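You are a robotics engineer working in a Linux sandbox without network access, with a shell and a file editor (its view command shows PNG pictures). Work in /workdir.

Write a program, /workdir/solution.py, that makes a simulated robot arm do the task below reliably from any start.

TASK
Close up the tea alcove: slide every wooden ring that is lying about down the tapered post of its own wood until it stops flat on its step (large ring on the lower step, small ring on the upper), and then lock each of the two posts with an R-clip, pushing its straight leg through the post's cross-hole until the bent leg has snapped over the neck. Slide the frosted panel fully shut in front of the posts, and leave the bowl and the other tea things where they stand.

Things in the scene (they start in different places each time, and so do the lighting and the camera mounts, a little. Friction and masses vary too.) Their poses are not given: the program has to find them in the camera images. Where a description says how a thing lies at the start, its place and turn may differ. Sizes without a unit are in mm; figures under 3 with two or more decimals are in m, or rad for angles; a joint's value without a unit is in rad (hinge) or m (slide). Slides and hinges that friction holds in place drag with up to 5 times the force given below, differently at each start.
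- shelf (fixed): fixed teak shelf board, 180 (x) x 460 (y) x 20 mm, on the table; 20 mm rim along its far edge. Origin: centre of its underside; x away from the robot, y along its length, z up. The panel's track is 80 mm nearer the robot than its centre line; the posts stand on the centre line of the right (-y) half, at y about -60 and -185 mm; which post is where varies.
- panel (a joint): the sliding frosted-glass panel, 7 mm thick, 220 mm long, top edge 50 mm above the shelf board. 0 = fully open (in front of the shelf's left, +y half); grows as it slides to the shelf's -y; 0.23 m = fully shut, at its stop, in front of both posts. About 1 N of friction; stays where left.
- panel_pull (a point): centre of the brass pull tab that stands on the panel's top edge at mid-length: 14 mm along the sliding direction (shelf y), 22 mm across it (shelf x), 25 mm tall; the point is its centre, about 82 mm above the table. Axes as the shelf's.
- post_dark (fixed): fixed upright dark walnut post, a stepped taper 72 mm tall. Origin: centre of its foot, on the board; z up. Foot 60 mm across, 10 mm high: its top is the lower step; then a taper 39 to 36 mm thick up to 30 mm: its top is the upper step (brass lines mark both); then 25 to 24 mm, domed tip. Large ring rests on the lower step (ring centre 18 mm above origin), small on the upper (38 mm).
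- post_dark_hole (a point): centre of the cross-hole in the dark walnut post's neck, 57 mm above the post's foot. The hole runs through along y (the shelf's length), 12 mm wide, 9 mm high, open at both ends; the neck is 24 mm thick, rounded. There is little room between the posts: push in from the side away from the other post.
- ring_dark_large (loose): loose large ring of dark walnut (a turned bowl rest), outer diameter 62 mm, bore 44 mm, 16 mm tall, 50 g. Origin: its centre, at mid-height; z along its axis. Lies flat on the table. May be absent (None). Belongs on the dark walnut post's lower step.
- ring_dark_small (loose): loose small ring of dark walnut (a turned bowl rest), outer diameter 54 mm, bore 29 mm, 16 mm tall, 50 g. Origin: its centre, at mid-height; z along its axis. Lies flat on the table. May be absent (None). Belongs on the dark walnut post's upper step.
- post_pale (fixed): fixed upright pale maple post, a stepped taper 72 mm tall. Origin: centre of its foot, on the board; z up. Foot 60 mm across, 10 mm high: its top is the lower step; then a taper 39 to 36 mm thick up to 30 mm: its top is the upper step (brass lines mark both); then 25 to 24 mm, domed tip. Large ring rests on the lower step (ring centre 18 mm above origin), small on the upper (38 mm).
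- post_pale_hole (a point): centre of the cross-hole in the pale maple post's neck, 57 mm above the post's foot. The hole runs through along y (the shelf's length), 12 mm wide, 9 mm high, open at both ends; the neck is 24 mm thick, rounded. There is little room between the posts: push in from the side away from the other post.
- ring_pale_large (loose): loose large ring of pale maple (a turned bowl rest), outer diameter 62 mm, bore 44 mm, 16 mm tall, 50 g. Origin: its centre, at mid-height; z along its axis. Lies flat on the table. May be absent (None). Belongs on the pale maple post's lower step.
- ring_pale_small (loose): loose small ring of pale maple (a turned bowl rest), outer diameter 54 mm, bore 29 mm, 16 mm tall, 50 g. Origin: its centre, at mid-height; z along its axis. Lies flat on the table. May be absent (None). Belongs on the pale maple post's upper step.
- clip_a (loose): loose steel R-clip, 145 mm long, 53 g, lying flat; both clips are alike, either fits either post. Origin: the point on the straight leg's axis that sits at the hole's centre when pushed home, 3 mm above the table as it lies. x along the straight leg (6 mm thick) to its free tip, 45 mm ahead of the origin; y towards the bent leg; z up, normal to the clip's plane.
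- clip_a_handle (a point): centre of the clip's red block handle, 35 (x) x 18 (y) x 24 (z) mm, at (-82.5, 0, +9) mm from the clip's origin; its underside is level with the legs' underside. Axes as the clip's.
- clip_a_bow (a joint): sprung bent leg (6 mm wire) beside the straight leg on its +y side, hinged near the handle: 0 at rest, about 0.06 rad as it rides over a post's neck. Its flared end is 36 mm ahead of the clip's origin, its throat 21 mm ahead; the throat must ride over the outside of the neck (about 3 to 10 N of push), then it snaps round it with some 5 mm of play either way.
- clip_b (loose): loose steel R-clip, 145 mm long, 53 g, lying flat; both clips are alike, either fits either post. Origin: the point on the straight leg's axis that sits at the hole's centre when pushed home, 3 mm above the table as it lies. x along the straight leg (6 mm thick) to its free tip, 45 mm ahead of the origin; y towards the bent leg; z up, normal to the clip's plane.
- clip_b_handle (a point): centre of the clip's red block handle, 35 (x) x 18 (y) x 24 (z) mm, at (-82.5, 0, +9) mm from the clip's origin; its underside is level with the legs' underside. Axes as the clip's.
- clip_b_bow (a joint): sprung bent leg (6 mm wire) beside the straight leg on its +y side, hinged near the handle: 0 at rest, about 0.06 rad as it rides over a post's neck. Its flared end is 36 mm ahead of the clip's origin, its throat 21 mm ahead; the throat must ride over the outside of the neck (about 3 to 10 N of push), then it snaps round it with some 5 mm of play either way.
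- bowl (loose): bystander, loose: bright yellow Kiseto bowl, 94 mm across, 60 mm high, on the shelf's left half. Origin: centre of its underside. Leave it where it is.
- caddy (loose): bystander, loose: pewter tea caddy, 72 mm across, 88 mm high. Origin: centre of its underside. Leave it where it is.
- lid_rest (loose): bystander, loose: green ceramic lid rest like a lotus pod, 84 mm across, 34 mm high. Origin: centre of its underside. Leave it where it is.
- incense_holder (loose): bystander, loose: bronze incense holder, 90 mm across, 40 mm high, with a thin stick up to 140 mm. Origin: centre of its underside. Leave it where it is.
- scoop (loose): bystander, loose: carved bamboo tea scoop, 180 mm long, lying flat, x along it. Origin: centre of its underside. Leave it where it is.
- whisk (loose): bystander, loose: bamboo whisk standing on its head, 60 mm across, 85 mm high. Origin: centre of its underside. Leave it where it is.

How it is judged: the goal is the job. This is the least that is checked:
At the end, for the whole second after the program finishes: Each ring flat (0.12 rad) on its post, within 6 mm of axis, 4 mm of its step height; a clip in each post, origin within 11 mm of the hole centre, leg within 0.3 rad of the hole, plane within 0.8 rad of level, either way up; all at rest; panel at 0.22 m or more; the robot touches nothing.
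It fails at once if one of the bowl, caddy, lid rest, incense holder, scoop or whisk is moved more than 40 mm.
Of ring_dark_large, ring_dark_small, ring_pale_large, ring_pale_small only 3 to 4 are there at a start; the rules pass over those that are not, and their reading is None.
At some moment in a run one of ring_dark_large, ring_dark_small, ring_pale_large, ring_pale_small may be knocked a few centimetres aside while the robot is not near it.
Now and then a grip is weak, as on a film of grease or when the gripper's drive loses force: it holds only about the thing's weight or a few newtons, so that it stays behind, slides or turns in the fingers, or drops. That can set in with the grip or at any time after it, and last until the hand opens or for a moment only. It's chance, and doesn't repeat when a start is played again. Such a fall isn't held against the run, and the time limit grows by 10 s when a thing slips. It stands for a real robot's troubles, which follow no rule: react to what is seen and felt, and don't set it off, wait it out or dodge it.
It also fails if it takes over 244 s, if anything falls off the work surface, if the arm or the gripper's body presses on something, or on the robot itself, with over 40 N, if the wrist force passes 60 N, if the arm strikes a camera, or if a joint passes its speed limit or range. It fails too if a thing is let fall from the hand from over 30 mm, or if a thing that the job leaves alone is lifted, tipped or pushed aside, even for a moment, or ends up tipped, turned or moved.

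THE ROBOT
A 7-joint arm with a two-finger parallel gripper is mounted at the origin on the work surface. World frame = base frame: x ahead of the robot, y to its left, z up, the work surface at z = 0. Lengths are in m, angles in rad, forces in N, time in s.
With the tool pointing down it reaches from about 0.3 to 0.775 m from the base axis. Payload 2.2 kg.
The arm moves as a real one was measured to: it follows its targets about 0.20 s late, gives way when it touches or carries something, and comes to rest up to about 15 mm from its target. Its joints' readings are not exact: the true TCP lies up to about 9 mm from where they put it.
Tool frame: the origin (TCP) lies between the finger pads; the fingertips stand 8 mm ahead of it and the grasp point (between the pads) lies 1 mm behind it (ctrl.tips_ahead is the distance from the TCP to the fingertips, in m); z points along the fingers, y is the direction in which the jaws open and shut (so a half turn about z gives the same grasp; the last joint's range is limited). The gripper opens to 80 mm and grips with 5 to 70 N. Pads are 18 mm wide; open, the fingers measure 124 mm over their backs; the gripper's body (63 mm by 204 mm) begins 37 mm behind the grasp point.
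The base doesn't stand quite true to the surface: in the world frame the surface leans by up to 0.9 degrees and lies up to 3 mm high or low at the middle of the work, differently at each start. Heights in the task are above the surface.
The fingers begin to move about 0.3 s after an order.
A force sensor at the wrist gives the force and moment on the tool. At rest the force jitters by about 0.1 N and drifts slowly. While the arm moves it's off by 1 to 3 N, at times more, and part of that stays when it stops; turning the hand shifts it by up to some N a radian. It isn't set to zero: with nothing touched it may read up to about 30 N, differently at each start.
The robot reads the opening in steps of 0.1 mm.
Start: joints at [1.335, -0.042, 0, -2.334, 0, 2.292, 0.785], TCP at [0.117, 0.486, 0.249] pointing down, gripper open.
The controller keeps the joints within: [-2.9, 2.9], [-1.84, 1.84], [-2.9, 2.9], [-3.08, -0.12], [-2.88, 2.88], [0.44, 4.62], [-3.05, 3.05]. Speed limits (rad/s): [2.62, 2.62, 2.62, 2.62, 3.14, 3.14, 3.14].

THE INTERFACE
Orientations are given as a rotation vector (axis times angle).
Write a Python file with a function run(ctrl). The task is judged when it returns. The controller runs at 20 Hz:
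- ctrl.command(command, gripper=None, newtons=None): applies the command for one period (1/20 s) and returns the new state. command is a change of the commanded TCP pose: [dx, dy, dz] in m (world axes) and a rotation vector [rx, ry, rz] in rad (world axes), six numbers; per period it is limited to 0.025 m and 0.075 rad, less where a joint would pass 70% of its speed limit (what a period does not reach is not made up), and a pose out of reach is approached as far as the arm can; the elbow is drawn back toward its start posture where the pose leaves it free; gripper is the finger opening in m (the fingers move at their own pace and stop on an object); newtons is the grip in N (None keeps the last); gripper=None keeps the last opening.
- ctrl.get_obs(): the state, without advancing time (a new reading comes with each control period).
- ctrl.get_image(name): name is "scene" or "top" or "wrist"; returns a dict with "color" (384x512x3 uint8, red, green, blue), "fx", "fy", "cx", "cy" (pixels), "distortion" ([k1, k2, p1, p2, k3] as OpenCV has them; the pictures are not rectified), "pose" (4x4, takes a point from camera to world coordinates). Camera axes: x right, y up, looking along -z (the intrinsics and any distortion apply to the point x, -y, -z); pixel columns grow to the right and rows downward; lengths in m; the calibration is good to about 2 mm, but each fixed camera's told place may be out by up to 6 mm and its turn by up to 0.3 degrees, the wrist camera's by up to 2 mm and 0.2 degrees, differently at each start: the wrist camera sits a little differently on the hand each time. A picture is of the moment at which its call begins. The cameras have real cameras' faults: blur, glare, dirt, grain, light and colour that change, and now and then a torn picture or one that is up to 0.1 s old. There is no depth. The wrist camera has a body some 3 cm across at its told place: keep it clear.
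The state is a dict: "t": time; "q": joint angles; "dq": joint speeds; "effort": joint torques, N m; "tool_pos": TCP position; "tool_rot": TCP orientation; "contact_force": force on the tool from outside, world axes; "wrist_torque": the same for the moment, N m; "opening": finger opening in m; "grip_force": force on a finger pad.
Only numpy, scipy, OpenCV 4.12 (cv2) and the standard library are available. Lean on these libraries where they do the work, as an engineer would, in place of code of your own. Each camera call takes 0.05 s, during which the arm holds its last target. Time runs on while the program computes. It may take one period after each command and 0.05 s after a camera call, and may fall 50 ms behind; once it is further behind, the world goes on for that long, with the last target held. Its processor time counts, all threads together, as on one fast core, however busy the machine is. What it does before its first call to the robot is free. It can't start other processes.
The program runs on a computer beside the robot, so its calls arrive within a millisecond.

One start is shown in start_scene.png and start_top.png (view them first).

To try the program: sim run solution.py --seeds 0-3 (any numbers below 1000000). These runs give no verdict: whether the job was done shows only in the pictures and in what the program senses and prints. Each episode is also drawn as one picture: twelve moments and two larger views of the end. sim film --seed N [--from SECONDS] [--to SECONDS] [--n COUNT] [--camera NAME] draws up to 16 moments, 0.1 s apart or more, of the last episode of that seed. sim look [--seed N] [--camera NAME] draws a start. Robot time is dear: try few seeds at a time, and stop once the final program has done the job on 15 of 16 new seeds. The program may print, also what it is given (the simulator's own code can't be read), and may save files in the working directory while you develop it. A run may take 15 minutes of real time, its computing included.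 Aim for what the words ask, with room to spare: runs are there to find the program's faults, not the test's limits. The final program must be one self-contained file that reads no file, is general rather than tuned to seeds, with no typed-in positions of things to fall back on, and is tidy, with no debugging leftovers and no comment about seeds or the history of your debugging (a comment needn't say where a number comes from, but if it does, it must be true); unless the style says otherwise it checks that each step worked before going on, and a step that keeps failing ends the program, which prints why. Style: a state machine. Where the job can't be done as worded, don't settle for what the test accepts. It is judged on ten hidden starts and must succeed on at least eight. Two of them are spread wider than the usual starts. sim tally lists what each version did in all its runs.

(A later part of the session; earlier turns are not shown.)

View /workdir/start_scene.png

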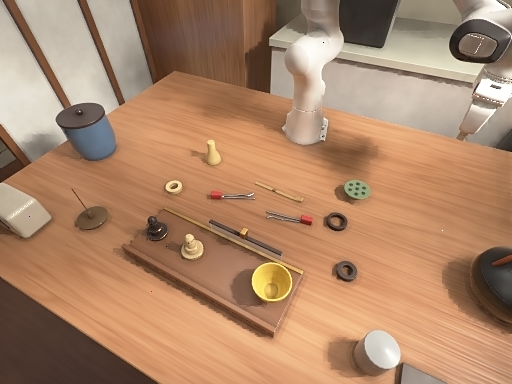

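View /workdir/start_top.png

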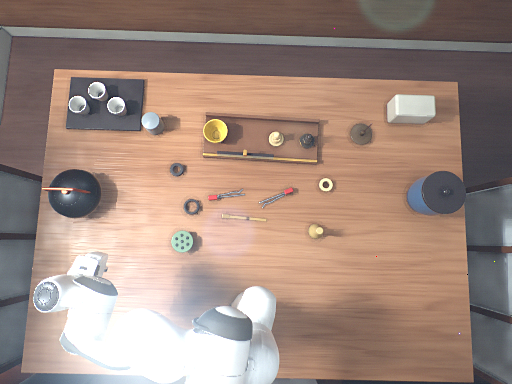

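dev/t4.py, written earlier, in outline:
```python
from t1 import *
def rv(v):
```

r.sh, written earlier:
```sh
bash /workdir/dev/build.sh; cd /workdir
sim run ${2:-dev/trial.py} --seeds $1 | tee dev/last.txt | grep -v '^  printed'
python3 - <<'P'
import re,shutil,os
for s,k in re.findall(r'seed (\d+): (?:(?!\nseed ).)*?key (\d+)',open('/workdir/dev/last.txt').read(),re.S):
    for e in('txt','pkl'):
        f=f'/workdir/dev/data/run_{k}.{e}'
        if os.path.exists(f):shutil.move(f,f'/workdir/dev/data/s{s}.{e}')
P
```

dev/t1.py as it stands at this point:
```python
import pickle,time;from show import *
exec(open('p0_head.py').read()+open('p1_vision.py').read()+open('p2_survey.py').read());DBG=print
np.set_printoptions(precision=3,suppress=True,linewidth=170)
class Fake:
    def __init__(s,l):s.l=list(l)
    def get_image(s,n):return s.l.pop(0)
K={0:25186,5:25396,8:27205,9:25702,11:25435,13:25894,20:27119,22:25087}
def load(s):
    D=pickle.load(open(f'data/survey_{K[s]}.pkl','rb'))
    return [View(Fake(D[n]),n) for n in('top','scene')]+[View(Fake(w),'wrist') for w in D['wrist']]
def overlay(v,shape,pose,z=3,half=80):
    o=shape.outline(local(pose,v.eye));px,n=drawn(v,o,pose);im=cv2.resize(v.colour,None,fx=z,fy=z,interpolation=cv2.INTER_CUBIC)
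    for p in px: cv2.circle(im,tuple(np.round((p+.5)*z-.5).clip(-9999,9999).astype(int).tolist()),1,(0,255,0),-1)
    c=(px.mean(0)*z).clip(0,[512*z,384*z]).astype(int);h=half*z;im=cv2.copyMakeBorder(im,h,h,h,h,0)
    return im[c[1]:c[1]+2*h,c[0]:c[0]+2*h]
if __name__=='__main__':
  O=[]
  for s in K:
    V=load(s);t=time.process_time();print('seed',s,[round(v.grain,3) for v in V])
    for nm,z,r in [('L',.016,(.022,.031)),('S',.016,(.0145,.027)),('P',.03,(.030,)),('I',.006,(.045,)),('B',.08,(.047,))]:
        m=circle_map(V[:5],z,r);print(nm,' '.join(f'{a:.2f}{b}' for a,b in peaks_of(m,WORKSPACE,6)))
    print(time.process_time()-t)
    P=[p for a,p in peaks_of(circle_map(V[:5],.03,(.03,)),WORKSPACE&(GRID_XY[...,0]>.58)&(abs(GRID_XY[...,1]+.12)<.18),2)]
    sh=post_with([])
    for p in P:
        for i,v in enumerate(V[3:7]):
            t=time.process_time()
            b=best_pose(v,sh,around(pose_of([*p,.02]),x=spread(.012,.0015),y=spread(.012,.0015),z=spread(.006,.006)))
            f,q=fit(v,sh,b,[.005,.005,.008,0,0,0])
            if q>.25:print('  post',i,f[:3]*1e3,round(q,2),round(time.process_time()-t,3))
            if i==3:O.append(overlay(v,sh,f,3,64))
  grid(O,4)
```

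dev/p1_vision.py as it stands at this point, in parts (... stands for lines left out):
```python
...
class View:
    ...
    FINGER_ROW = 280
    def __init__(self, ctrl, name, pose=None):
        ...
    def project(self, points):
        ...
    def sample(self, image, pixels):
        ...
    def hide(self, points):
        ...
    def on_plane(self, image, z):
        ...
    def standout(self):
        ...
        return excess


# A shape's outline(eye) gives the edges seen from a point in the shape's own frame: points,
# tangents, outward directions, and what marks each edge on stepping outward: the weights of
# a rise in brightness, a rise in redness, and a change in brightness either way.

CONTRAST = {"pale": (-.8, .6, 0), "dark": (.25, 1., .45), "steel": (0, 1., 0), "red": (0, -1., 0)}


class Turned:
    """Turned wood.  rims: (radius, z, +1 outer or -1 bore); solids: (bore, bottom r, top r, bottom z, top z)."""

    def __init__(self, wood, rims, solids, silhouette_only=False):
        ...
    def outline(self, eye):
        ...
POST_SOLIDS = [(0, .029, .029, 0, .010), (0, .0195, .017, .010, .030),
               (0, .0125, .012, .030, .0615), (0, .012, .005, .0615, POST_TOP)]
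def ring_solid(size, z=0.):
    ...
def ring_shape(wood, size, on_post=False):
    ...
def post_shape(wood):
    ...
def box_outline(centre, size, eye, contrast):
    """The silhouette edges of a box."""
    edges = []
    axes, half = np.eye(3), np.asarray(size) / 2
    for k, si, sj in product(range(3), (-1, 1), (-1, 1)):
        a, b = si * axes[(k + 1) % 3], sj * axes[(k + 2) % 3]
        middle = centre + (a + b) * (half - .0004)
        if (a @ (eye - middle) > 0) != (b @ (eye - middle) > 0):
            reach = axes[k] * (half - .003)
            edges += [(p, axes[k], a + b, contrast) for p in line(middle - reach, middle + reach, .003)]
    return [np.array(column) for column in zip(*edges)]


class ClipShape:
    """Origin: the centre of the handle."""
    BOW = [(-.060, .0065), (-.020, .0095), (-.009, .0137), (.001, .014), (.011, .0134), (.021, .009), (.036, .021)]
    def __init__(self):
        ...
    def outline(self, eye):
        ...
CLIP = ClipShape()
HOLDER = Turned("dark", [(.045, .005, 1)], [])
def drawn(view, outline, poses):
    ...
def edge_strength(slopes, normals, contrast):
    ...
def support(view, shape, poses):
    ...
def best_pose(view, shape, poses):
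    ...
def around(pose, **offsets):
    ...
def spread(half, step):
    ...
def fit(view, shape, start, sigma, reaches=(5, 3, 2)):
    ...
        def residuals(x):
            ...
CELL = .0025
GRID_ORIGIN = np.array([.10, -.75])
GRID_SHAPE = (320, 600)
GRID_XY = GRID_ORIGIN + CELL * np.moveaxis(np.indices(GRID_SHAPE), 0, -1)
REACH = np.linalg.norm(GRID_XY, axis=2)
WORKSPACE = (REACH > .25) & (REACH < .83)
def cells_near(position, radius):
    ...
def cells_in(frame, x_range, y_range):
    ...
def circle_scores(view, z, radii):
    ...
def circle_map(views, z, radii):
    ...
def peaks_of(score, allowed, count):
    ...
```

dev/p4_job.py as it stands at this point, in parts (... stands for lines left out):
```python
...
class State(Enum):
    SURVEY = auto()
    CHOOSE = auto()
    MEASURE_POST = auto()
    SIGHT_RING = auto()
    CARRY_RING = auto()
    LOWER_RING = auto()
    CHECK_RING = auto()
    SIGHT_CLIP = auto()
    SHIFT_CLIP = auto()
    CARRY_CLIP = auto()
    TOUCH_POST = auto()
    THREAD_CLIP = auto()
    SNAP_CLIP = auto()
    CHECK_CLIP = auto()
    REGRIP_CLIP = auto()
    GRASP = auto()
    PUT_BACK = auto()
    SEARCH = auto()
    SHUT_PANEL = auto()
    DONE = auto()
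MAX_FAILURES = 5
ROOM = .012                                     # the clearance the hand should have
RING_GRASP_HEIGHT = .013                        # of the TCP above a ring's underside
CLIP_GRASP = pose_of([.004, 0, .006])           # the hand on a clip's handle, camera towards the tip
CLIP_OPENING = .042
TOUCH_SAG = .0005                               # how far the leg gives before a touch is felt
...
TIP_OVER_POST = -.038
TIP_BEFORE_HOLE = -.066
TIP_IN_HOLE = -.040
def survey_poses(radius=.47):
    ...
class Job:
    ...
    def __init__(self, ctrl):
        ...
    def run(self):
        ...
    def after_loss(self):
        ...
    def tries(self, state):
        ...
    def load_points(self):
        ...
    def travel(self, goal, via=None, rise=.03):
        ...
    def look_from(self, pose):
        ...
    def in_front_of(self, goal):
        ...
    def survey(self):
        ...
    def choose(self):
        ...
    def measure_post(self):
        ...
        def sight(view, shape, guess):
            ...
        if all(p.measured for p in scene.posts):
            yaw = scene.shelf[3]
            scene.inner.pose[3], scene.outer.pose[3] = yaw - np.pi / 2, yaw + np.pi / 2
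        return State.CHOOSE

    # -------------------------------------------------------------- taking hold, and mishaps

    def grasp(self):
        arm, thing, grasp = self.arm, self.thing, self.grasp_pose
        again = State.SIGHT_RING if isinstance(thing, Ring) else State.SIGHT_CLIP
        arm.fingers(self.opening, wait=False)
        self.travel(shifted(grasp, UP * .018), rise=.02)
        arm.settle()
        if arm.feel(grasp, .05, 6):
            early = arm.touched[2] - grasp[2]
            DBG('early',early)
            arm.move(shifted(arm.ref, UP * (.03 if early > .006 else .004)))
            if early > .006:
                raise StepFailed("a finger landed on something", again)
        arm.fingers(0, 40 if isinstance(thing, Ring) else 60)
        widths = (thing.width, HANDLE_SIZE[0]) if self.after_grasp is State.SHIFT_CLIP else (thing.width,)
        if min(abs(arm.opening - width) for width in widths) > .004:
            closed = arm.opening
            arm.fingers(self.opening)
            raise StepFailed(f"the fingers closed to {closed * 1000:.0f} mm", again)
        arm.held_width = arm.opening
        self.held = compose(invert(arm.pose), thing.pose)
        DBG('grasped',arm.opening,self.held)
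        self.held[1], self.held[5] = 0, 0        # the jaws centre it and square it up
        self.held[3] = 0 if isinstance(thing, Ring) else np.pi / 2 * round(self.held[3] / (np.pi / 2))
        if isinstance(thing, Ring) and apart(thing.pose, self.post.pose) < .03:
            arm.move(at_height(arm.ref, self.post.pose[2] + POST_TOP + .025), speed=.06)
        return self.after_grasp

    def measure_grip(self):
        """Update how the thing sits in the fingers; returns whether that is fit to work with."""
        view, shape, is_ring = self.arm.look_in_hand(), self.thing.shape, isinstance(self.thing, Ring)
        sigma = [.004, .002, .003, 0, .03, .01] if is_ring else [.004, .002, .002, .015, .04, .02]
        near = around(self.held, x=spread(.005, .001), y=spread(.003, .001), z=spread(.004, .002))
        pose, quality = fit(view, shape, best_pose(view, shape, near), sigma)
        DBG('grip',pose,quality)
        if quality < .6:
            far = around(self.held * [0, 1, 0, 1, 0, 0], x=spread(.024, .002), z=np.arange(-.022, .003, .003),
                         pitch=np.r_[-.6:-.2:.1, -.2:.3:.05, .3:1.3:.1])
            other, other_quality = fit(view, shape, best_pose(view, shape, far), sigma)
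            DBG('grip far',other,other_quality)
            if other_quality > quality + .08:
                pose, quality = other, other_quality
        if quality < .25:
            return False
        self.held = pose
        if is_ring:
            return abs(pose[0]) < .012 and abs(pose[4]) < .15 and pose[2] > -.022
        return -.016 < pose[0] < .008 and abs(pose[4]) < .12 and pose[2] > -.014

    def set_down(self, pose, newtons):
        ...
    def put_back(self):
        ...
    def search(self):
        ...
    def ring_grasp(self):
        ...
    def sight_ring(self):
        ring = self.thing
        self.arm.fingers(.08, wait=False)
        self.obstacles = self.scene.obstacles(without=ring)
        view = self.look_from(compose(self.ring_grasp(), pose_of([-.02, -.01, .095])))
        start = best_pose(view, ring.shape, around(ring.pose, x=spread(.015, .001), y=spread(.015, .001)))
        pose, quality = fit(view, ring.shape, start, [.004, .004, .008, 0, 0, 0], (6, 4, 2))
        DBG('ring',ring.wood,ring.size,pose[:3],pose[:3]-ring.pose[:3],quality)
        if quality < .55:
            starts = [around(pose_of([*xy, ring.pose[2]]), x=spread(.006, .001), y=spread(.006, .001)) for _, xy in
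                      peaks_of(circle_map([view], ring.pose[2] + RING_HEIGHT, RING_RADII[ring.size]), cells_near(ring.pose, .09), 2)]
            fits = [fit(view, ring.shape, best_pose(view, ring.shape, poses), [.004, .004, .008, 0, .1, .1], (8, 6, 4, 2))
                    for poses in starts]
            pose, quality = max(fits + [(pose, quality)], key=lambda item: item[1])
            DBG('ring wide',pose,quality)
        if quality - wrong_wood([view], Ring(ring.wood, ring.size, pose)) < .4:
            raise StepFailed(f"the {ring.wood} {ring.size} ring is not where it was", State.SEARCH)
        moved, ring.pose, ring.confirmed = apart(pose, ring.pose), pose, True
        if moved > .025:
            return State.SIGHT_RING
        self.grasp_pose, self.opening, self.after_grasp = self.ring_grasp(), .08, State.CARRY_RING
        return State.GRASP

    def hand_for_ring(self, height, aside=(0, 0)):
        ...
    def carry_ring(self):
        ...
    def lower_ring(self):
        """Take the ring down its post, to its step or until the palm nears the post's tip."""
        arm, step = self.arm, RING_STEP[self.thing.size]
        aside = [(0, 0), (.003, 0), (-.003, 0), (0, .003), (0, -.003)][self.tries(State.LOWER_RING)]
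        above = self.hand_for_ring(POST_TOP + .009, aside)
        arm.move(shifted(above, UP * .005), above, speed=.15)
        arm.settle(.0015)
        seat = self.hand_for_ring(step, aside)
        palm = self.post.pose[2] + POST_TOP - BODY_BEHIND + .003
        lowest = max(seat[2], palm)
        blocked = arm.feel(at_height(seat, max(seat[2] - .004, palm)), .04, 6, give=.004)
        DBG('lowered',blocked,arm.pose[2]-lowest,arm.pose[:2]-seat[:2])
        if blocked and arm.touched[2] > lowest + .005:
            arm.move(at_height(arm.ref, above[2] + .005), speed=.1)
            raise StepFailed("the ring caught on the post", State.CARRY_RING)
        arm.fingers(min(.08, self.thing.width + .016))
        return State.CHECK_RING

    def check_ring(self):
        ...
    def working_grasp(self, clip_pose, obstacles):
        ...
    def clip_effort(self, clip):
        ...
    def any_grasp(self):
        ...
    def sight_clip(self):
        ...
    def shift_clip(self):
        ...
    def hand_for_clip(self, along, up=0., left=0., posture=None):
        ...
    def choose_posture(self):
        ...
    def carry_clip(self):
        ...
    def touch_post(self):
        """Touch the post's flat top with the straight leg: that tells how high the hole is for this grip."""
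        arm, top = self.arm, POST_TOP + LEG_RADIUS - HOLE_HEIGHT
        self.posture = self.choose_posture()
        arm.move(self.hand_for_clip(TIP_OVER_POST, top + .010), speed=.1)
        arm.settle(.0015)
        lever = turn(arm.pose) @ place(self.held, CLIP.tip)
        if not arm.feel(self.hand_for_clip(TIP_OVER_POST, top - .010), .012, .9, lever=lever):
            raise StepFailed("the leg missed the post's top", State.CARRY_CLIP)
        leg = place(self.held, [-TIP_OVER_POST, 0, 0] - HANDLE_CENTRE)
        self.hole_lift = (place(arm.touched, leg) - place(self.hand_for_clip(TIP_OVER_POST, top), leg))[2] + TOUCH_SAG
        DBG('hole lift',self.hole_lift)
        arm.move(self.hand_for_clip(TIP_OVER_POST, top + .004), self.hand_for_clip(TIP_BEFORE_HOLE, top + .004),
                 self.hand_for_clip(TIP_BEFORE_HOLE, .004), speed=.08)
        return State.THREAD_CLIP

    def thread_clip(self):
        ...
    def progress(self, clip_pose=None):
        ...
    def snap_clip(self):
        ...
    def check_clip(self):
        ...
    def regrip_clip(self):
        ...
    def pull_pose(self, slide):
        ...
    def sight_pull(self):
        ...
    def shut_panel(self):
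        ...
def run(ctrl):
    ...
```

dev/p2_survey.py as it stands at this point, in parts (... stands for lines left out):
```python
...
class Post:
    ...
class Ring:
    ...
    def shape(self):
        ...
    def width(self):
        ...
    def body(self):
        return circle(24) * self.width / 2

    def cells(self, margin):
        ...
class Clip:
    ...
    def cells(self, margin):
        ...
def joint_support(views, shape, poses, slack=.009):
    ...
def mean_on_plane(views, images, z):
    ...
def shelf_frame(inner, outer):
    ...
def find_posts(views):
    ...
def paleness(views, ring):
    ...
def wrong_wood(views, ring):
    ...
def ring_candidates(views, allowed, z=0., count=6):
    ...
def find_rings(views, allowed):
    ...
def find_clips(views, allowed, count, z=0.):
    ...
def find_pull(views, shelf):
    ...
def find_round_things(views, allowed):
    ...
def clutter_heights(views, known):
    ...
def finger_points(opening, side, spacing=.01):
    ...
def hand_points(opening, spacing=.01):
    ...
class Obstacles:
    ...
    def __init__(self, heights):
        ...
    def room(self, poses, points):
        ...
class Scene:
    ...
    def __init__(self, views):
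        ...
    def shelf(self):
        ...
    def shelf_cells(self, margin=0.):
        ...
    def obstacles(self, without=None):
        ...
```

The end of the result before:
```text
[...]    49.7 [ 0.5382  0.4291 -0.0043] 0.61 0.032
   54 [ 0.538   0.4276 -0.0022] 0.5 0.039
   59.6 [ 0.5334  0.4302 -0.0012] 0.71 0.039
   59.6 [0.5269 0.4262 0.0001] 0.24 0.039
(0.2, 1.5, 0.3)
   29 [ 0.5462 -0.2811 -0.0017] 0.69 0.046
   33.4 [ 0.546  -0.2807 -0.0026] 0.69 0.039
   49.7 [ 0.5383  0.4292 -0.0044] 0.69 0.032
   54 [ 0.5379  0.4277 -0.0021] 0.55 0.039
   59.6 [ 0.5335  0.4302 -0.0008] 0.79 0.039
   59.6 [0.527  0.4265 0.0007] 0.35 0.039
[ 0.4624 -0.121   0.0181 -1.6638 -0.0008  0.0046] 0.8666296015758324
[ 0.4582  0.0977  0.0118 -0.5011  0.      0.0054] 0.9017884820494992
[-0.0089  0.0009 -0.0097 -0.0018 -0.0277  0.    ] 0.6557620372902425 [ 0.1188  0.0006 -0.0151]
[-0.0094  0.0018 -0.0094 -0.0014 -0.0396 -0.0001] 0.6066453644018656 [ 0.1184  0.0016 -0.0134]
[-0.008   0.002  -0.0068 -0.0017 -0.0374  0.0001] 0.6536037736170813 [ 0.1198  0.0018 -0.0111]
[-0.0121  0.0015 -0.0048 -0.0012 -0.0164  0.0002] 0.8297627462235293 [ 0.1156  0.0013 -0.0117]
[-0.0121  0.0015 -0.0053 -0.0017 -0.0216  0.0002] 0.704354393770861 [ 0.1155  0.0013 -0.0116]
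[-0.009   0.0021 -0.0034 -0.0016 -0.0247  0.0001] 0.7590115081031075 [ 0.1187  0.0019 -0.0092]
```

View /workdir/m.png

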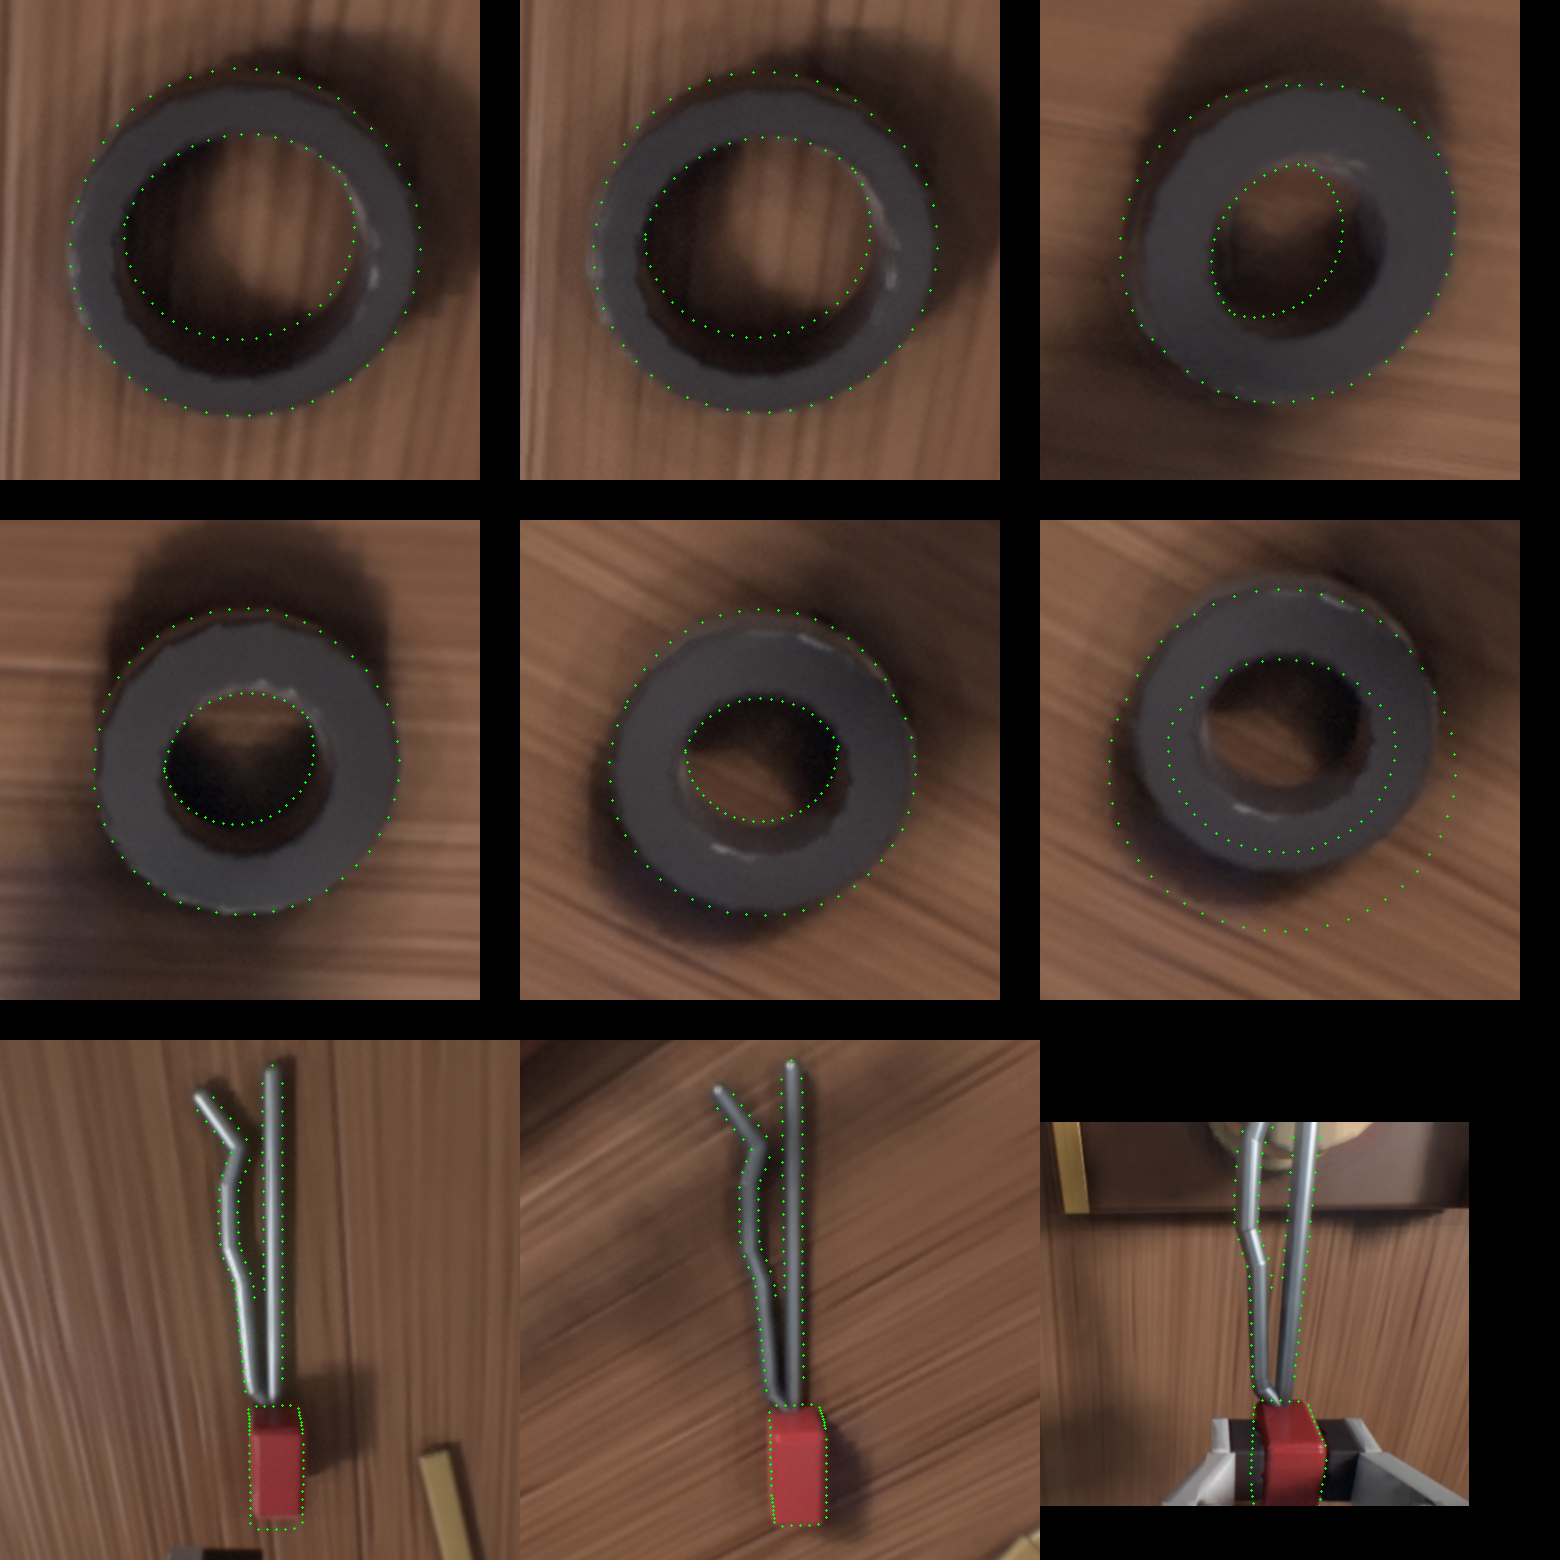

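```bash
cd /workdir/dev; cat > t5.py <<'E'
from t4 import *
O=[]
for t,z in((78.2,-.0088),(79.9,-.0088),(96.8,-.0017),(98.2,-.0017)):
    v=at(1,t);v.valid[5:-5,5:-5]=1
    X,Y=np.meshgrid(np.arange(0,.1,.0001),np.arange(.025,-.01,-.0001))
    P=np.stack([X,Y,X*0+z-.009],-1);uv=v.project(P).astype('f4');im=cv2.remap(v.colour,uv,None,cv2.INTER_CUBIC);r=cv2.remap(v.channels[...,1].copy(),uv,None,cv2.INTER_CUBIC)
    g=np.gradient(cv2.blur(r,(41,3)),axis=0)
    for x in(250,350,450,550,650,750,850):
        c=g[:,x];from scipy.signal import find_peaks
        a=find_peaks(-c,height=.4*(-c).max(),distance=30)[0];b=find_peaks(c,height=.4*c.max(),distance=30)[0]
        print(t,x/10,(25-a/10).round(1),(25-b/10).round(1))
    im[::50,::4]=255;im[::4,::100]=255;O.append(im)
grid(O,1)
E
python3 t5.py
```

View /workdir/m.png

```text
78.2 25.0 [12.3  4.1] [ 6.9 -0.9]
78.2 35.0 [13.  4.] [7.4]
78.2 45.0 [24.8 13.8  3.6] [20.7  7.9 -2. ]
78.2 55.0 [24.8 14.3  3.5] [ 8.4 -1.8]
78.2 65.0 [17.1  3.3] [10.4 -2.4]
78.2 75.0 [17.4  3. ] [11.1 -2.7]
78.2 85.0 [17.1  3.1] [10.9 -2.8]
79.9 25.0 [12.1  3.9] [ 7.2 -1. ]
79.9 35.0 [12.8  3.8] [ 7.7 -1.2]
79.9 45.0 [13.5  3.6] [ 7.9 -1.7]
79.9 55.0 [14.   3.5] [ 8.2 -2.1]
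79.9 65.0 [16.8  3.3] [10.4 -2.4]
79.9 75.0 [17.2  3. ] [11.1 -2.6]
79.9 85.0 [16.9  3.2] [-3.]
96.8 25.0 [12.5  4.5] [ 7.6 -0.9]
96.8 35.0 [13.2  4.5] [ 8.3 -0.9]
96.8 45.0 [14.   4.5] [ 8.9 -1.1]
96.8 55.0 [14.7  4.5] [ 9.5 -1.1]
96.8 65.0 [17.9  4.4] [12.3 -1.2]
96.8 75.0 [17.9  4.3 -9.5] [12.5 -1.3]
96.8 85.0 [17.9 10.3  4.2 -9.3] [12.2 -1.2 -8.3]
98.2 25.0 [12.4  4.5] [ 7.7 -0.7]
98.2 35.0 [13.   4.4] [ 8.3 -0.8]
98.2 45.0 [13.8  4.4] [ 8.9 -0.9]
98.2 55.0 [14.7  4.4] [ 9.5 -1. ]
98.2 65.0 [17.6  4.4] [12.3 -1.2]
98.2 75.0 [17.1  4.4] [12.2 -1.3]
98.2 85.0 [17.1  3. ] [20.6 12.6  4.8 -0.7 -9.4]
```

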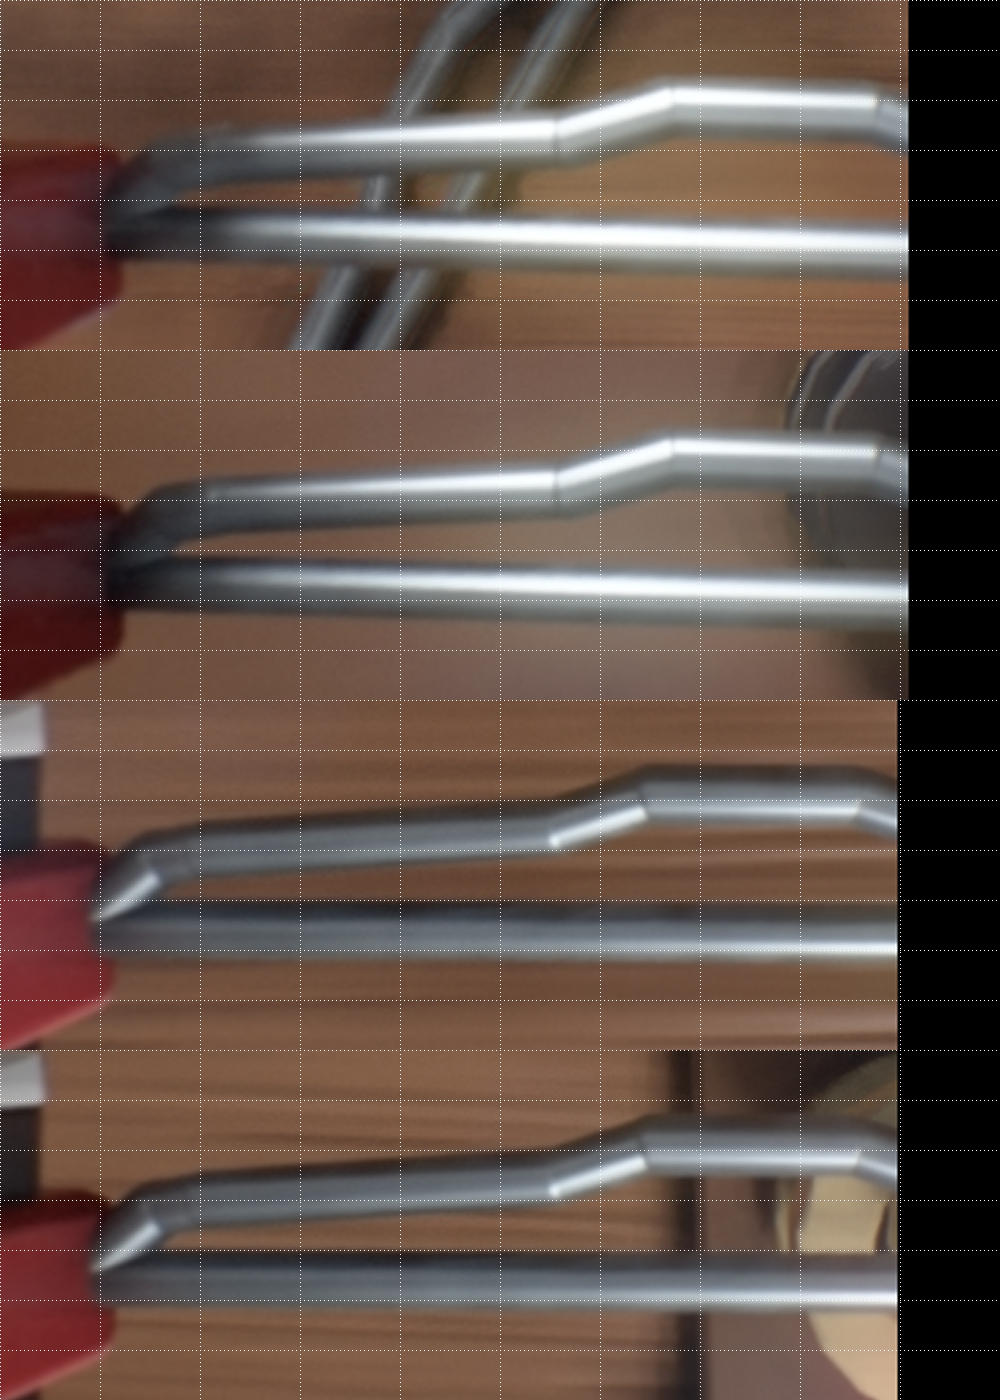

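```bash
cd /workdir/dev; cat > ed.py <<'E'
def sub(f,*pairs):
    s=open(f).read()
    for a,b in zip(pairs[::2],pairs[1::2]):
        if isinstance(a,tuple):
            i=s.index(a[0]);j=s.index(a[1],i);s=s[:i]+b+s[j:]
        else:
            assert a in s,a
            s=s.replace(a,b)
    open(f,'w').write(s)
E
python3 - <<'E'
from ed import sub
sub('p1_vision.py','"dark": (.25, 1., .45)','"dark": (.1, 1., .5)',"[(-.060, .0065), (-.020, .0095), (-.009, .0137), (.001, .014), (.011, .0134), (.021, .009), (.036, .021)]","[(-.058, .0077), (-.020, .0104), (-.010, .0137), (.011, .0137), (.021, .009), (.036, .021)]")
sub('p4_job.py',('    def grasp(self):','        arm.fingers(0, 40 if'),'''    def grasp(self):
        """Come down round the thing, touch the surface to learn its height, rise a little and close."""
        arm, thing, grasp = self.arm, self.thing, self.grasp_pose
        again = State.SIGHT_RING if isinstance(thing, Ring) else State.SIGHT_CLIP
        perched = isinstance(thing, Ring) and apart(thing.pose, self.post.pose) < .03
        arm.fingers(self.opening, wait=False)
        self.travel(shifted(grasp, UP * .018), rise=.02)
        arm.settle()
        if perched:
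            arm.feel(grasp, .03, 4)
        else:
            floor = place(thing.pose, thing.body)[:, 2].min()
            if abs(wrap(grasp[3] - thing.pose[3]) % np.pi - np.pi / 2) < .5 and isinstance(thing, Clip):
                floor += 2 * LEG_RADIUS                 # one finger comes down on the legs
            slack = place(grasp, hand_points(self.opening))[:, 2].min() - floor
            touched = arm.feel(shifted(grasp, -UP * (slack + .014)), .04, 4)
            higher = (arm.touched[2] if touched else arm.pose[2]) + slack - grasp[2]
            DBG('higher',touched,higher,slack)
            if higher > .011:
                arm.move(shifted(arm.ref, UP * .03))
                raise StepFailed("a finger landed on something", again)
            thing.pose = shifted(thing.pose, UP * higher)
            arm.move(shifted(grasp, UP * higher), speed=.1)
            arm.settle(.0015, .4)
''',"        if isinstance(thing, Ring) and apart(thing.pose, self.post.pose) < .03:\n","        if perched:\n",
"[.004, .002, .002, .015, .04, .02]","[.004, .002, .0007, .015, .01, .005]",
"other, other_quality = fit(view, shape, best_pose(view, shape, far), sigma)","other, other_quality = fit(view, shape, best_pose(view, shape, far), [.004, .002, .003, .005, .06, .005], (8, 5, 3, 2))",
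"near = around(self.held, x=spread(.005, .001), y=spread(.003, .001), z=spread(.004, .002))","near = around(self.held, x=spread(.007, .001), y=spread(.003, .001), yaw=spread(.02 * (not is_ring), .01))",
"[.004, .002, .003, 0, .03, .01]","[.004, .002, .001, 0, .03, .005]",
('        arm.move(self.hand_for_clip(TIP_OVER_POST, top + .010)','        arm.settle(.0015)\n        lever'),'''        arm.move(self.hand_for_clip(TIP_OVER_POST, top + .015), speed=.1)
''',"top - .010), .012, .9","top - .012), .014, .9",
"pose_of([*xy, ring.pose[2]]), x=spread(.006, .001), y=spread(.006, .001))","pose_of([*xy, ring.pose[2]]), x=spread(.009, .001), y=spread(.009, .001))",
)
sub('p2_survey.py',"return circle(24) * self.width / 2","return circle(24) * self.width / 2")
E
time bash r.sh 20,8,0,5; for s in 20 8 0 5; do echo == $s; tail -n +9 data/s$s.txt | grep -v -E "^STATE (CHOOSE|GRASP|CARRY|LOWER|CHECK|TOUCH|THREAD|SNAP)|^room|^grasped"; done
```

```text
seed 20: ran (87.09 s, 2.69 s of it while the program computed)
  peaks (forces smoothed over 0.04 s; joint_speed as a share of its limit): {'wrist_N': 17.75, 'joint_speed': 0.61}
    key 27119
    70.0 s, LOWER_RING: the ring caught on the post
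    73.8 s, LOWER_RING: the ring caught on the post
    78.3 s, LOWER_RING: the ring caught on the post
    82.2 s, LOWER_RING: the ring caught on the post
    85.8 s, LOWER_RING: the ring caught on the post
    Giving up: LOWER_RING keeps failing (the ring caught on the post).
seed 8: ran (135.12 s, 3.67 s of it while the program computed)
  peaks (forces smoothed over 0.04 s; joint_speed as a share of its limit): {'wrist_N': 18.24, 'joint_speed': 0.55}
    key 27205
    65.8 s, CARRY_CLIP: it slipped out of the fingers
    Done after 133.7 s: rings seated, posts locked, panel shut.
seed 0: ran (75.66 s, 3.21 s of it while the program computed)
  peaks (forces smoothed over 0.04 s; joint_speed as a share of its limit): {'wrist_N': 13.65, 'joint_speed': 0.59}
    key 25186
    22.3 s, GRASP: the fingers closed to 2 mm
    31.9 s, CARRY_RING: it slipped out of the fingers
    49.2 s, LOWER_RING: the ring caught on the post
    55.7 s, LOWER_RING: the ring caught on the post
    62.5 s, LOWER_RING: the ring caught on the post
    67.8 s, LOWER_RING: the ring caught on the post
    74.4 s, LOWER_RING: the ring caught on the post
    Giving up: LOWER_RING keeps failing (the ring caught on the post).
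seed 5: ran (68.02 s, 2.42 s of it while the program computed)
  peaks (forces smoothed over 0.04 s; joint_speed as a share of its limit): {'wrist_N': 15.98, 'joint_speed': 0.56}
    key 25396
    51.5 s, LOWER_RING: the ring caught on the post
    55.8 s, LOWER_RING: the ring caught on the post
    60.3 s, LOWER_RING: the ring caught on the post
    63.8 s, LOWER_RING: the ring caught on the post
    66.7 s, LOWER_RING: the ring caught on the post
    Giving up: LOWER_RING keeps failing (the ring caught on the post).
seed 0 drawn, picture: /workdir/pics/film_41_0.png
seed 5 drawn, picture: /workdir/pics/film_41_5.png
seed 8 drawn, picture: /workdir/pics/film_41_8.png
seed 20 drawn, picture: /workdir/pics/film_41_20.png
4 run
== 20
STATE MEASURE_POST 5.4
holder 0.601 [-0.0033 -0.1326] [-0.0025 -0.13  ]
post pale [ 0.6413 -0.2843  0.0286] [-0.0012  0.0057  0.0086] 0.6699
STATE SIGHT_RING 11.1
ring pale large [ 0.4264 -0.1678  0.0023] [-0.0011  0.0022  0.0023] 0.943
higher True 0.0046 0.005
grip [ 0.0046  0.0014 -0.0137  0.     -0.0013  0.0002] 0.6252
lowered False 0.0004 [-0.0008  0.    ]
seated 0.923 0.915 [-0.0013  0.003   0.0014  0.     -0.0165 -0.007 ]
STATE SIGHT_RING 24.3
ring pale small [ 0.4154  0.3534 -0.0031] [-0.0046  0.0009 -0.0031] 0.9517
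higher True 0.0054 0.005
grip [ 0.0016  0.0011 -0.0136  0.     -0.0379 -0.0004] 0.6777
lowered True 0.0016 [0.0001 0.0019]
seated 0.746 0.4418 [-0.0001  0.0044  0.0079  0.      0.0167 -0.1791]
STATE MEASURE_POST 39.6
post dark [ 0.6433 -0.1576  0.0279] [-0.0042  0.0074  0.0079] 0.6225
STATE SIGHT_RING 44.1
ring dark large [ 0.4952  0.4749 -0.0026] [-0.0048 -0.0001 -0.0026] 0.656
higher True 0.0057 0.005
grip [-0.0069 -0.0034 -0.0123  0.     -0.0133 -0.0003] 0.3543
grip far [-0.0001  0.0007  0.0008  0.0001 -0.0396  0.0022] 0.6593
lowered False 0.0001 [-0.0023  0.0006]
seated 0.7071 0.6177 [-0.0002  0.0016  0.0099  0.      0.084  -0.0066]
STATE SIGHT_RING 59.6
ring dark small [ 0.4605 -0.4883  0.0019] [0.003  0.0092 0.0019] 0.5874
higher True 0.009 0.005
grip [-0.0088 -0.003  -0.0129  0.     -0.0458 -0.    ] 0.4802
grip far [-0.0038 -0.0006 -0.0023  0.      0.0152 -0.0001] 0.7578
lowered True 0.0363 [-0.0003  0.003 ]
!! 70.0 s, LOWER_RING: the ring caught on the post
grip [-0.0035 -0.0006 -0.0021  0.      0.0159 -0.0002] 0.7096
lowered True 0.043 [0.0002 0.0027]
!! 73.8 s, LOWER_RING: the ring caught on the post
grip [-0.0035 -0.0005 -0.002   0.      0.0151 -0.0008] 0.7598
lowered True 0.007 [-0.0008 -0.    ]
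!! 78.3 s, LOWER_RING: the ring caught on the post
grip [-0.0035 -0.0005 -0.002   0.      0.0105 -0.0012] 0.7509
lowered True 0.0433 [-0.0008  0.0012]
!! 82.2 s, LOWER_RING: the ring caught on the post
grip [-0.0034 -0.0005 -0.002   0.      0.0153 -0.0015] 0.7684
lowered True 0.0271 [0.0001 0.0024]
!! 85.8 s, LOWER_RING: the ring caught on the post
!! Giving up: LOWER_RING keeps failing (the ring caught on the post).
== 8
STATE MEASURE_POST 5.3
post dark [ 0.6945 -0.1894  0.0213] [-0.0055  0.0031  0.0013] 0.7668
STATE SIGHT_RING 9.9
ring dark large [ 0.486   0.3938 -0.0014] [-0.004  -0.0037 -0.0014] 0.5922
higher True 0.0057 0.005
grip [ 0.0002  0.0011 -0.0123  0.     -0.0135 -0.0009] 0.5925
grip far [-0.0006  0.0017 -0.0149  0.0001  0.0616 -0.0015] 0.6989
lowered False 0.0002 [-0.0014  0.0012]
seated 0.8492 0.6015 [ 0.0032 -0.0042  0.0085  0.      0.1364 -0.1161]
STATE MEASURE_POST 24.5
post pale [ 0.6919 -0.0616  0.0232] [-0.0031  0.0034  0.0032] 0.5278
STATE SIGHT_RING 28.9
ring pale large [ 0.5051 -0.2343 -0.    ] [ 0.0001  0.0032 -0.    ] 0.9599
higher True 0.0041 0.005
grip [-0.0003  0.0013 -0.0135  0.     -0.0169  0.0016] 0.7468
lowered False 0.0002 [-0.0015 -0.0001]
seated 0.9464 0.9328 [ 0.001  -0.001   0.0004  0.     -0.0532  0.0317]
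STATE SIGHT_RING 41.3
ring pale small [ 0.5718  0.2987 -0.0006] [-0.0032  0.0112 -0.0006] 0.0615
ring wide [ 0.5774  0.3643  0.0011  0.     -0.0335 -0.0331] 0.8896
STATE SIGHT_RING 43.5
ring pale small [ 0.5756  0.363  -0.0002] [-0.0018 -0.0013 -0.0013] 0.9299
higher True 0.0051 0.0063
grip [-0.0001  0.0017 -0.0135  0.     -0.0151 -0.0002] 0.7823
lowered True 0.001 [-0.0007  0.0003]
seated 0.8813 0.6798 [ 0.0008 -0.0032  0.0035  0.     -0.1435  0.0262]
STATE SIGHT_CLIP 57.9
clip [ 0.436  -0.0163  0.0115  1.119  -0.0019 -0.0029] [ 0.006   0.0012 -0.0005  0.039  -0.0019 -0.0029] 0.9289
higher True 0.0037 0.01
posture (0.0, (0, 0, 0), 0.3028855931731283) (0.0, (0, 0, 0), 0.3028855931731283)
!! 65.8 s, CARRY_CLIP: it slipped out of the fingers
STATE SEARCH 65.8
clips [0.85, 0.33]
clips [0.22, 0.2]
search 0.4724 [ 0.415  -0.0625  0.012   0.96    0.      0.    ]
STATE SIGHT_CLIP 67.5
clip [ 0.4149 -0.0579  0.0121  0.9549 -0.0022  0.0011] [-0.0001  0.0046  0.0001 -0.0051 -0.0022  0.0011] 0.933
higher True 0.0033 0.01
posture (0.0, (0, 0, 0), 0.3028855931731283) (0.0, (0, 0, 0), 0.3028855931731283)
grip [-0.003   0.0019 -0.0062  0.0089  0.0041  0.0002] 0.7184
grip [-0.0029  0.0022 -0.0065 -0.0015  0.0082  0.0005] 0.7285
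posture (0.0, (0, 0, 0), 0.3028855931731283) (0.0, (0, 0, 0), 0.3028855931731283)
hole lift 0.0084
grip [-0.003   0.002  -0.0069 -0.0019  0.0142  0.001 ] 0.7492
thread False 0 -0.04 [0.005  0.0007 0.0639]
snap False 0.0003
check clip [-0.0008  0.003  -0.0005] [ 0.0591 -0.1792 -0.4091] 0.7106
STATE SIGHT_CLIP 86.2
clip [ 0.5332  0.0827  0.0166 -1.4916 -0.0017 -0.0006] [-0.0018 -0.0048  0.0046  0.0084 -0.0017 -0.0006] 0.8701
any grasp 0.0296 [ 0.      0.      0.008  -1.5708  0.      0.    ]
higher True -0.0024 0.006
STATE SHIFT_CLIP 95.8
shift [-0.06  0.    0.    0.    0.    0.  ]
STATE SIGHT_CLIP 97.9
clip [ 0.4737  0.081   0.0147 -1.4918  0.0014  0.005 ] [ 0.0005 -0.0017  0.0027 -0.0003  0.0014  0.005 ] 0.9026
higher True 0.0004 0.01
posture (0.0, (0, 0, 0), 0.04715699328530912) (0.0, (0, 0, 0), 0.04715699328530912)
grip [-0.0062  0.0015 -0.0058 -0.0191  0.0019  0.0001] 0.9053
grip [-0.0063  0.0016 -0.006  -0.0222  0.0052  0.0002] 0.7714
posture (0.0, (0, 0, 0), 0.04910755655744859) (0.0, (0, 0, 0), 0.04910755655744859)
hole lift -0.0016
grip [-0.0068  0.0025 -0.0059 -0.0313  0.0027 -0.0005] 0.8147
thread False 0 -0.0406 [ 0.0043 -0.0002  0.0557]
snap False 0.0002
check clip [-0.004   0.0018 -0.0017] [ 0.0552 -0.1534 -0.5058] 0.704
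STATE SHUT_PANEL 122.2
pull 0.013 0.3924
panel True 0.2308
pull 0.231 0.4
!! Done after 133.7 s: rings seated, posts locked, panel shut.
== 0
STATE MEASURE_POST 5.4
holder 0.55 [ 0.0659 -0.2002] [ 0.045 -0.21 ]
post dark [ 0.6884 -0.1554  0.0231] [-0.0041  0.0021  0.0031] 0.6844
STATE SIGHT_RING 12.5
ring dark small [0.4697 0.3499 0.0029] [-0.0053 -0.0026  0.0029] 0.6875
higher True 0.0074 0.005
!! 22.3 s, GRASP: the fingers closed to 2 mm
STATE SIGHT_RING 22.3
ring dark small [0.4786 0.3341 0.0097] [ 0.0088 -0.0158 -0.0005] 0.1161
ring wide [ 0.4818  0.2905  0.0028  0.     -0.016  -0.0189] 0.608
STATE SIGHT_RING 24.5
ring dark small [0.4816 0.2905 0.002 ] [-0.0002  0.0001 -0.0008] 0.7182
higher True 0.0077 0.0057
!! 31.9 s, CARRY_RING: it slipped out of the fingers
STATE SEARCH 31.9
search 0.4081 [0.4875 0.29   0.     0.     0.     0.    ]
STATE SIGHT_RING 34.5
ring dark small [0.485  0.2882 0.0027] [-0.0025 -0.0018  0.0027] 0.7335
higher True 0.0063 0.005
grip [ 0.0081 -0.0001 -0.0217  0.     -0.0276 -0.0016] 0.3606
grip far [ 0.0062  0.0006 -0.0066  0.     -0.0512  0.0006] 0.5602
lowered True 0.0466 [-0.0039 -0.0018]
!! 49.2 s, LOWER_RING: the ring caught on the post
grip [ 0.0064  0.0008 -0.0065  0.     -0.0573  0.0011] 0.5448
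grip far [ 0.0082  0.0011 -0.0038  0.     -0.1068 -0.0002] 0.533
lowered True 0.0176 [-0.0034 -0.0028]
!! 55.7 s, LOWER_RING: the ring caught on the post
grip [ 0.0063  0.0008 -0.0065  0.     -0.0576  0.0016] 0.5508
grip far [ 0.0079  0.0011 -0.0041 -0.     -0.1016 -0.0003] 0.5486
lowered True 0.0175 [-0.0021  0.0024]
!! 62.5 s, LOWER_RING: the ring caught on the post
grip [ 0.006   0.0001 -0.0068  0.     -0.0581  0.0016] 0.5941
grip far [ 0.0078  0.0012 -0.0043  0.     -0.1038 -0.0002] 0.5436
lowered True 0.0482 [-0.001  -0.0003]
!! 67.8 s, LOWER_RING: the ring caught on the post
grip [ 0.0062  0.0006 -0.0066  0.     -0.0552  0.0016] 0.56
grip far [ 0.0063  0.0007 -0.0064  0.0001 -0.0662  0.0005] 0.5649
lowered True 0.0175 [-0.0054 -0.0004]
!! 74.4 s, LOWER_RING: the ring caught on the post
!! Giving up: LOWER_RING keeps failing (the ring caught on the post).
== 5
STATE MEASURE_POST 5.4
post pale [ 0.6865 -0.0944  0.0198] [-0.0035  0.0031 -0.0002] 0.6595
STATE SIGHT_RING 9.6
ring pale large [0.553  0.3651 0.0036] [-0.0045  0.0001  0.0036] 0.9263
higher True 0.0062 0.005
grip [ 0.0056  0.0014 -0.0137  0.     -0.0059  0.0016] 0.4068
grip far [ 0.0035 -0.0001 -0.017   0.      0.0057 -0.0035] 0.7262
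lowered True 0.0002 [-0.0004  0.001 ]
seated 0.9014 0.9005 [ 0.0016  0.0006  0.0016  0.     -0.0306  0.0013]
STATE SIGHT_RING 23.7
ring pale small [ 0.5507 -0.4073 -0.0069] [ 0.0007  0.0002 -0.0069] 0.928
higher True 0.0057 0.005
grip [ 0.0055  0.0004 -0.0139  0.     -0.0195 -0.0002] 0.6922
lowered True 0.0013 [-0.0005  0.0007]
seated 0.8266 0.4107 [-0.0009  0.0067  0.0109  0.     -0.0186 -0.2079]
STATE MEASURE_POST 36.0
post dark [0.691  0.0301 0.0225] [-0.004   0.0026  0.0025] 0.746
STATE SIGHT_RING 40.4
ring dark small [ 0.447   0.2697 -0.0028] [-0.008   0.0022 -0.0028] 0.663
higher True 0.0104 0.005
grip [-0.0059 -0.0019 -0.0123  0.     -0.0028  0.0005] 0.4652
grip far [ 0.0004  0.0003 -0.0011  0.     -0.0217  0.0008] 0.6963
lowered True 0.0084 [-0.0003  0.0009]
!! 51.5 s, LOWER_RING: the ring caught on the post
grip [ 0.0003  0.0002 -0.0009  0.     -0.0305  0.0017] 0.6422
lowered True 0.0084 [0.0004 0.001 ]
!! 55.8 s, LOWER_RING: the ring caught on the post
grip [ 0.0005  0.0003 -0.0006  0.     -0.0261  0.0029] 0.7115
lowered True 0.0084 [-0.0006 -0.0006]
!! 60.3 s, LOWER_RING: the ring caught on the post
grip [ 0.0006  0.0004 -0.0007  0.     -0.0266  0.0037] 0.6514
lowered True 0.0396 [-0.0005 -0.0001]
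!! 63.8 s, LOWER_RING: the ring caught on the post
grip [ 0.0004  0.0004 -0.0008  0.     -0.0269  0.0044] 0.6898
lowered True 0.0394 [-0.     -0.0003]
!! 66.7 s, LOWER_RING: the ring caught on the post
!! Giving up: LOWER_RING keeps failing (the ring caught on the post).

real	4m16.935s
user	0m0.098s
sys	0m0.014s
```

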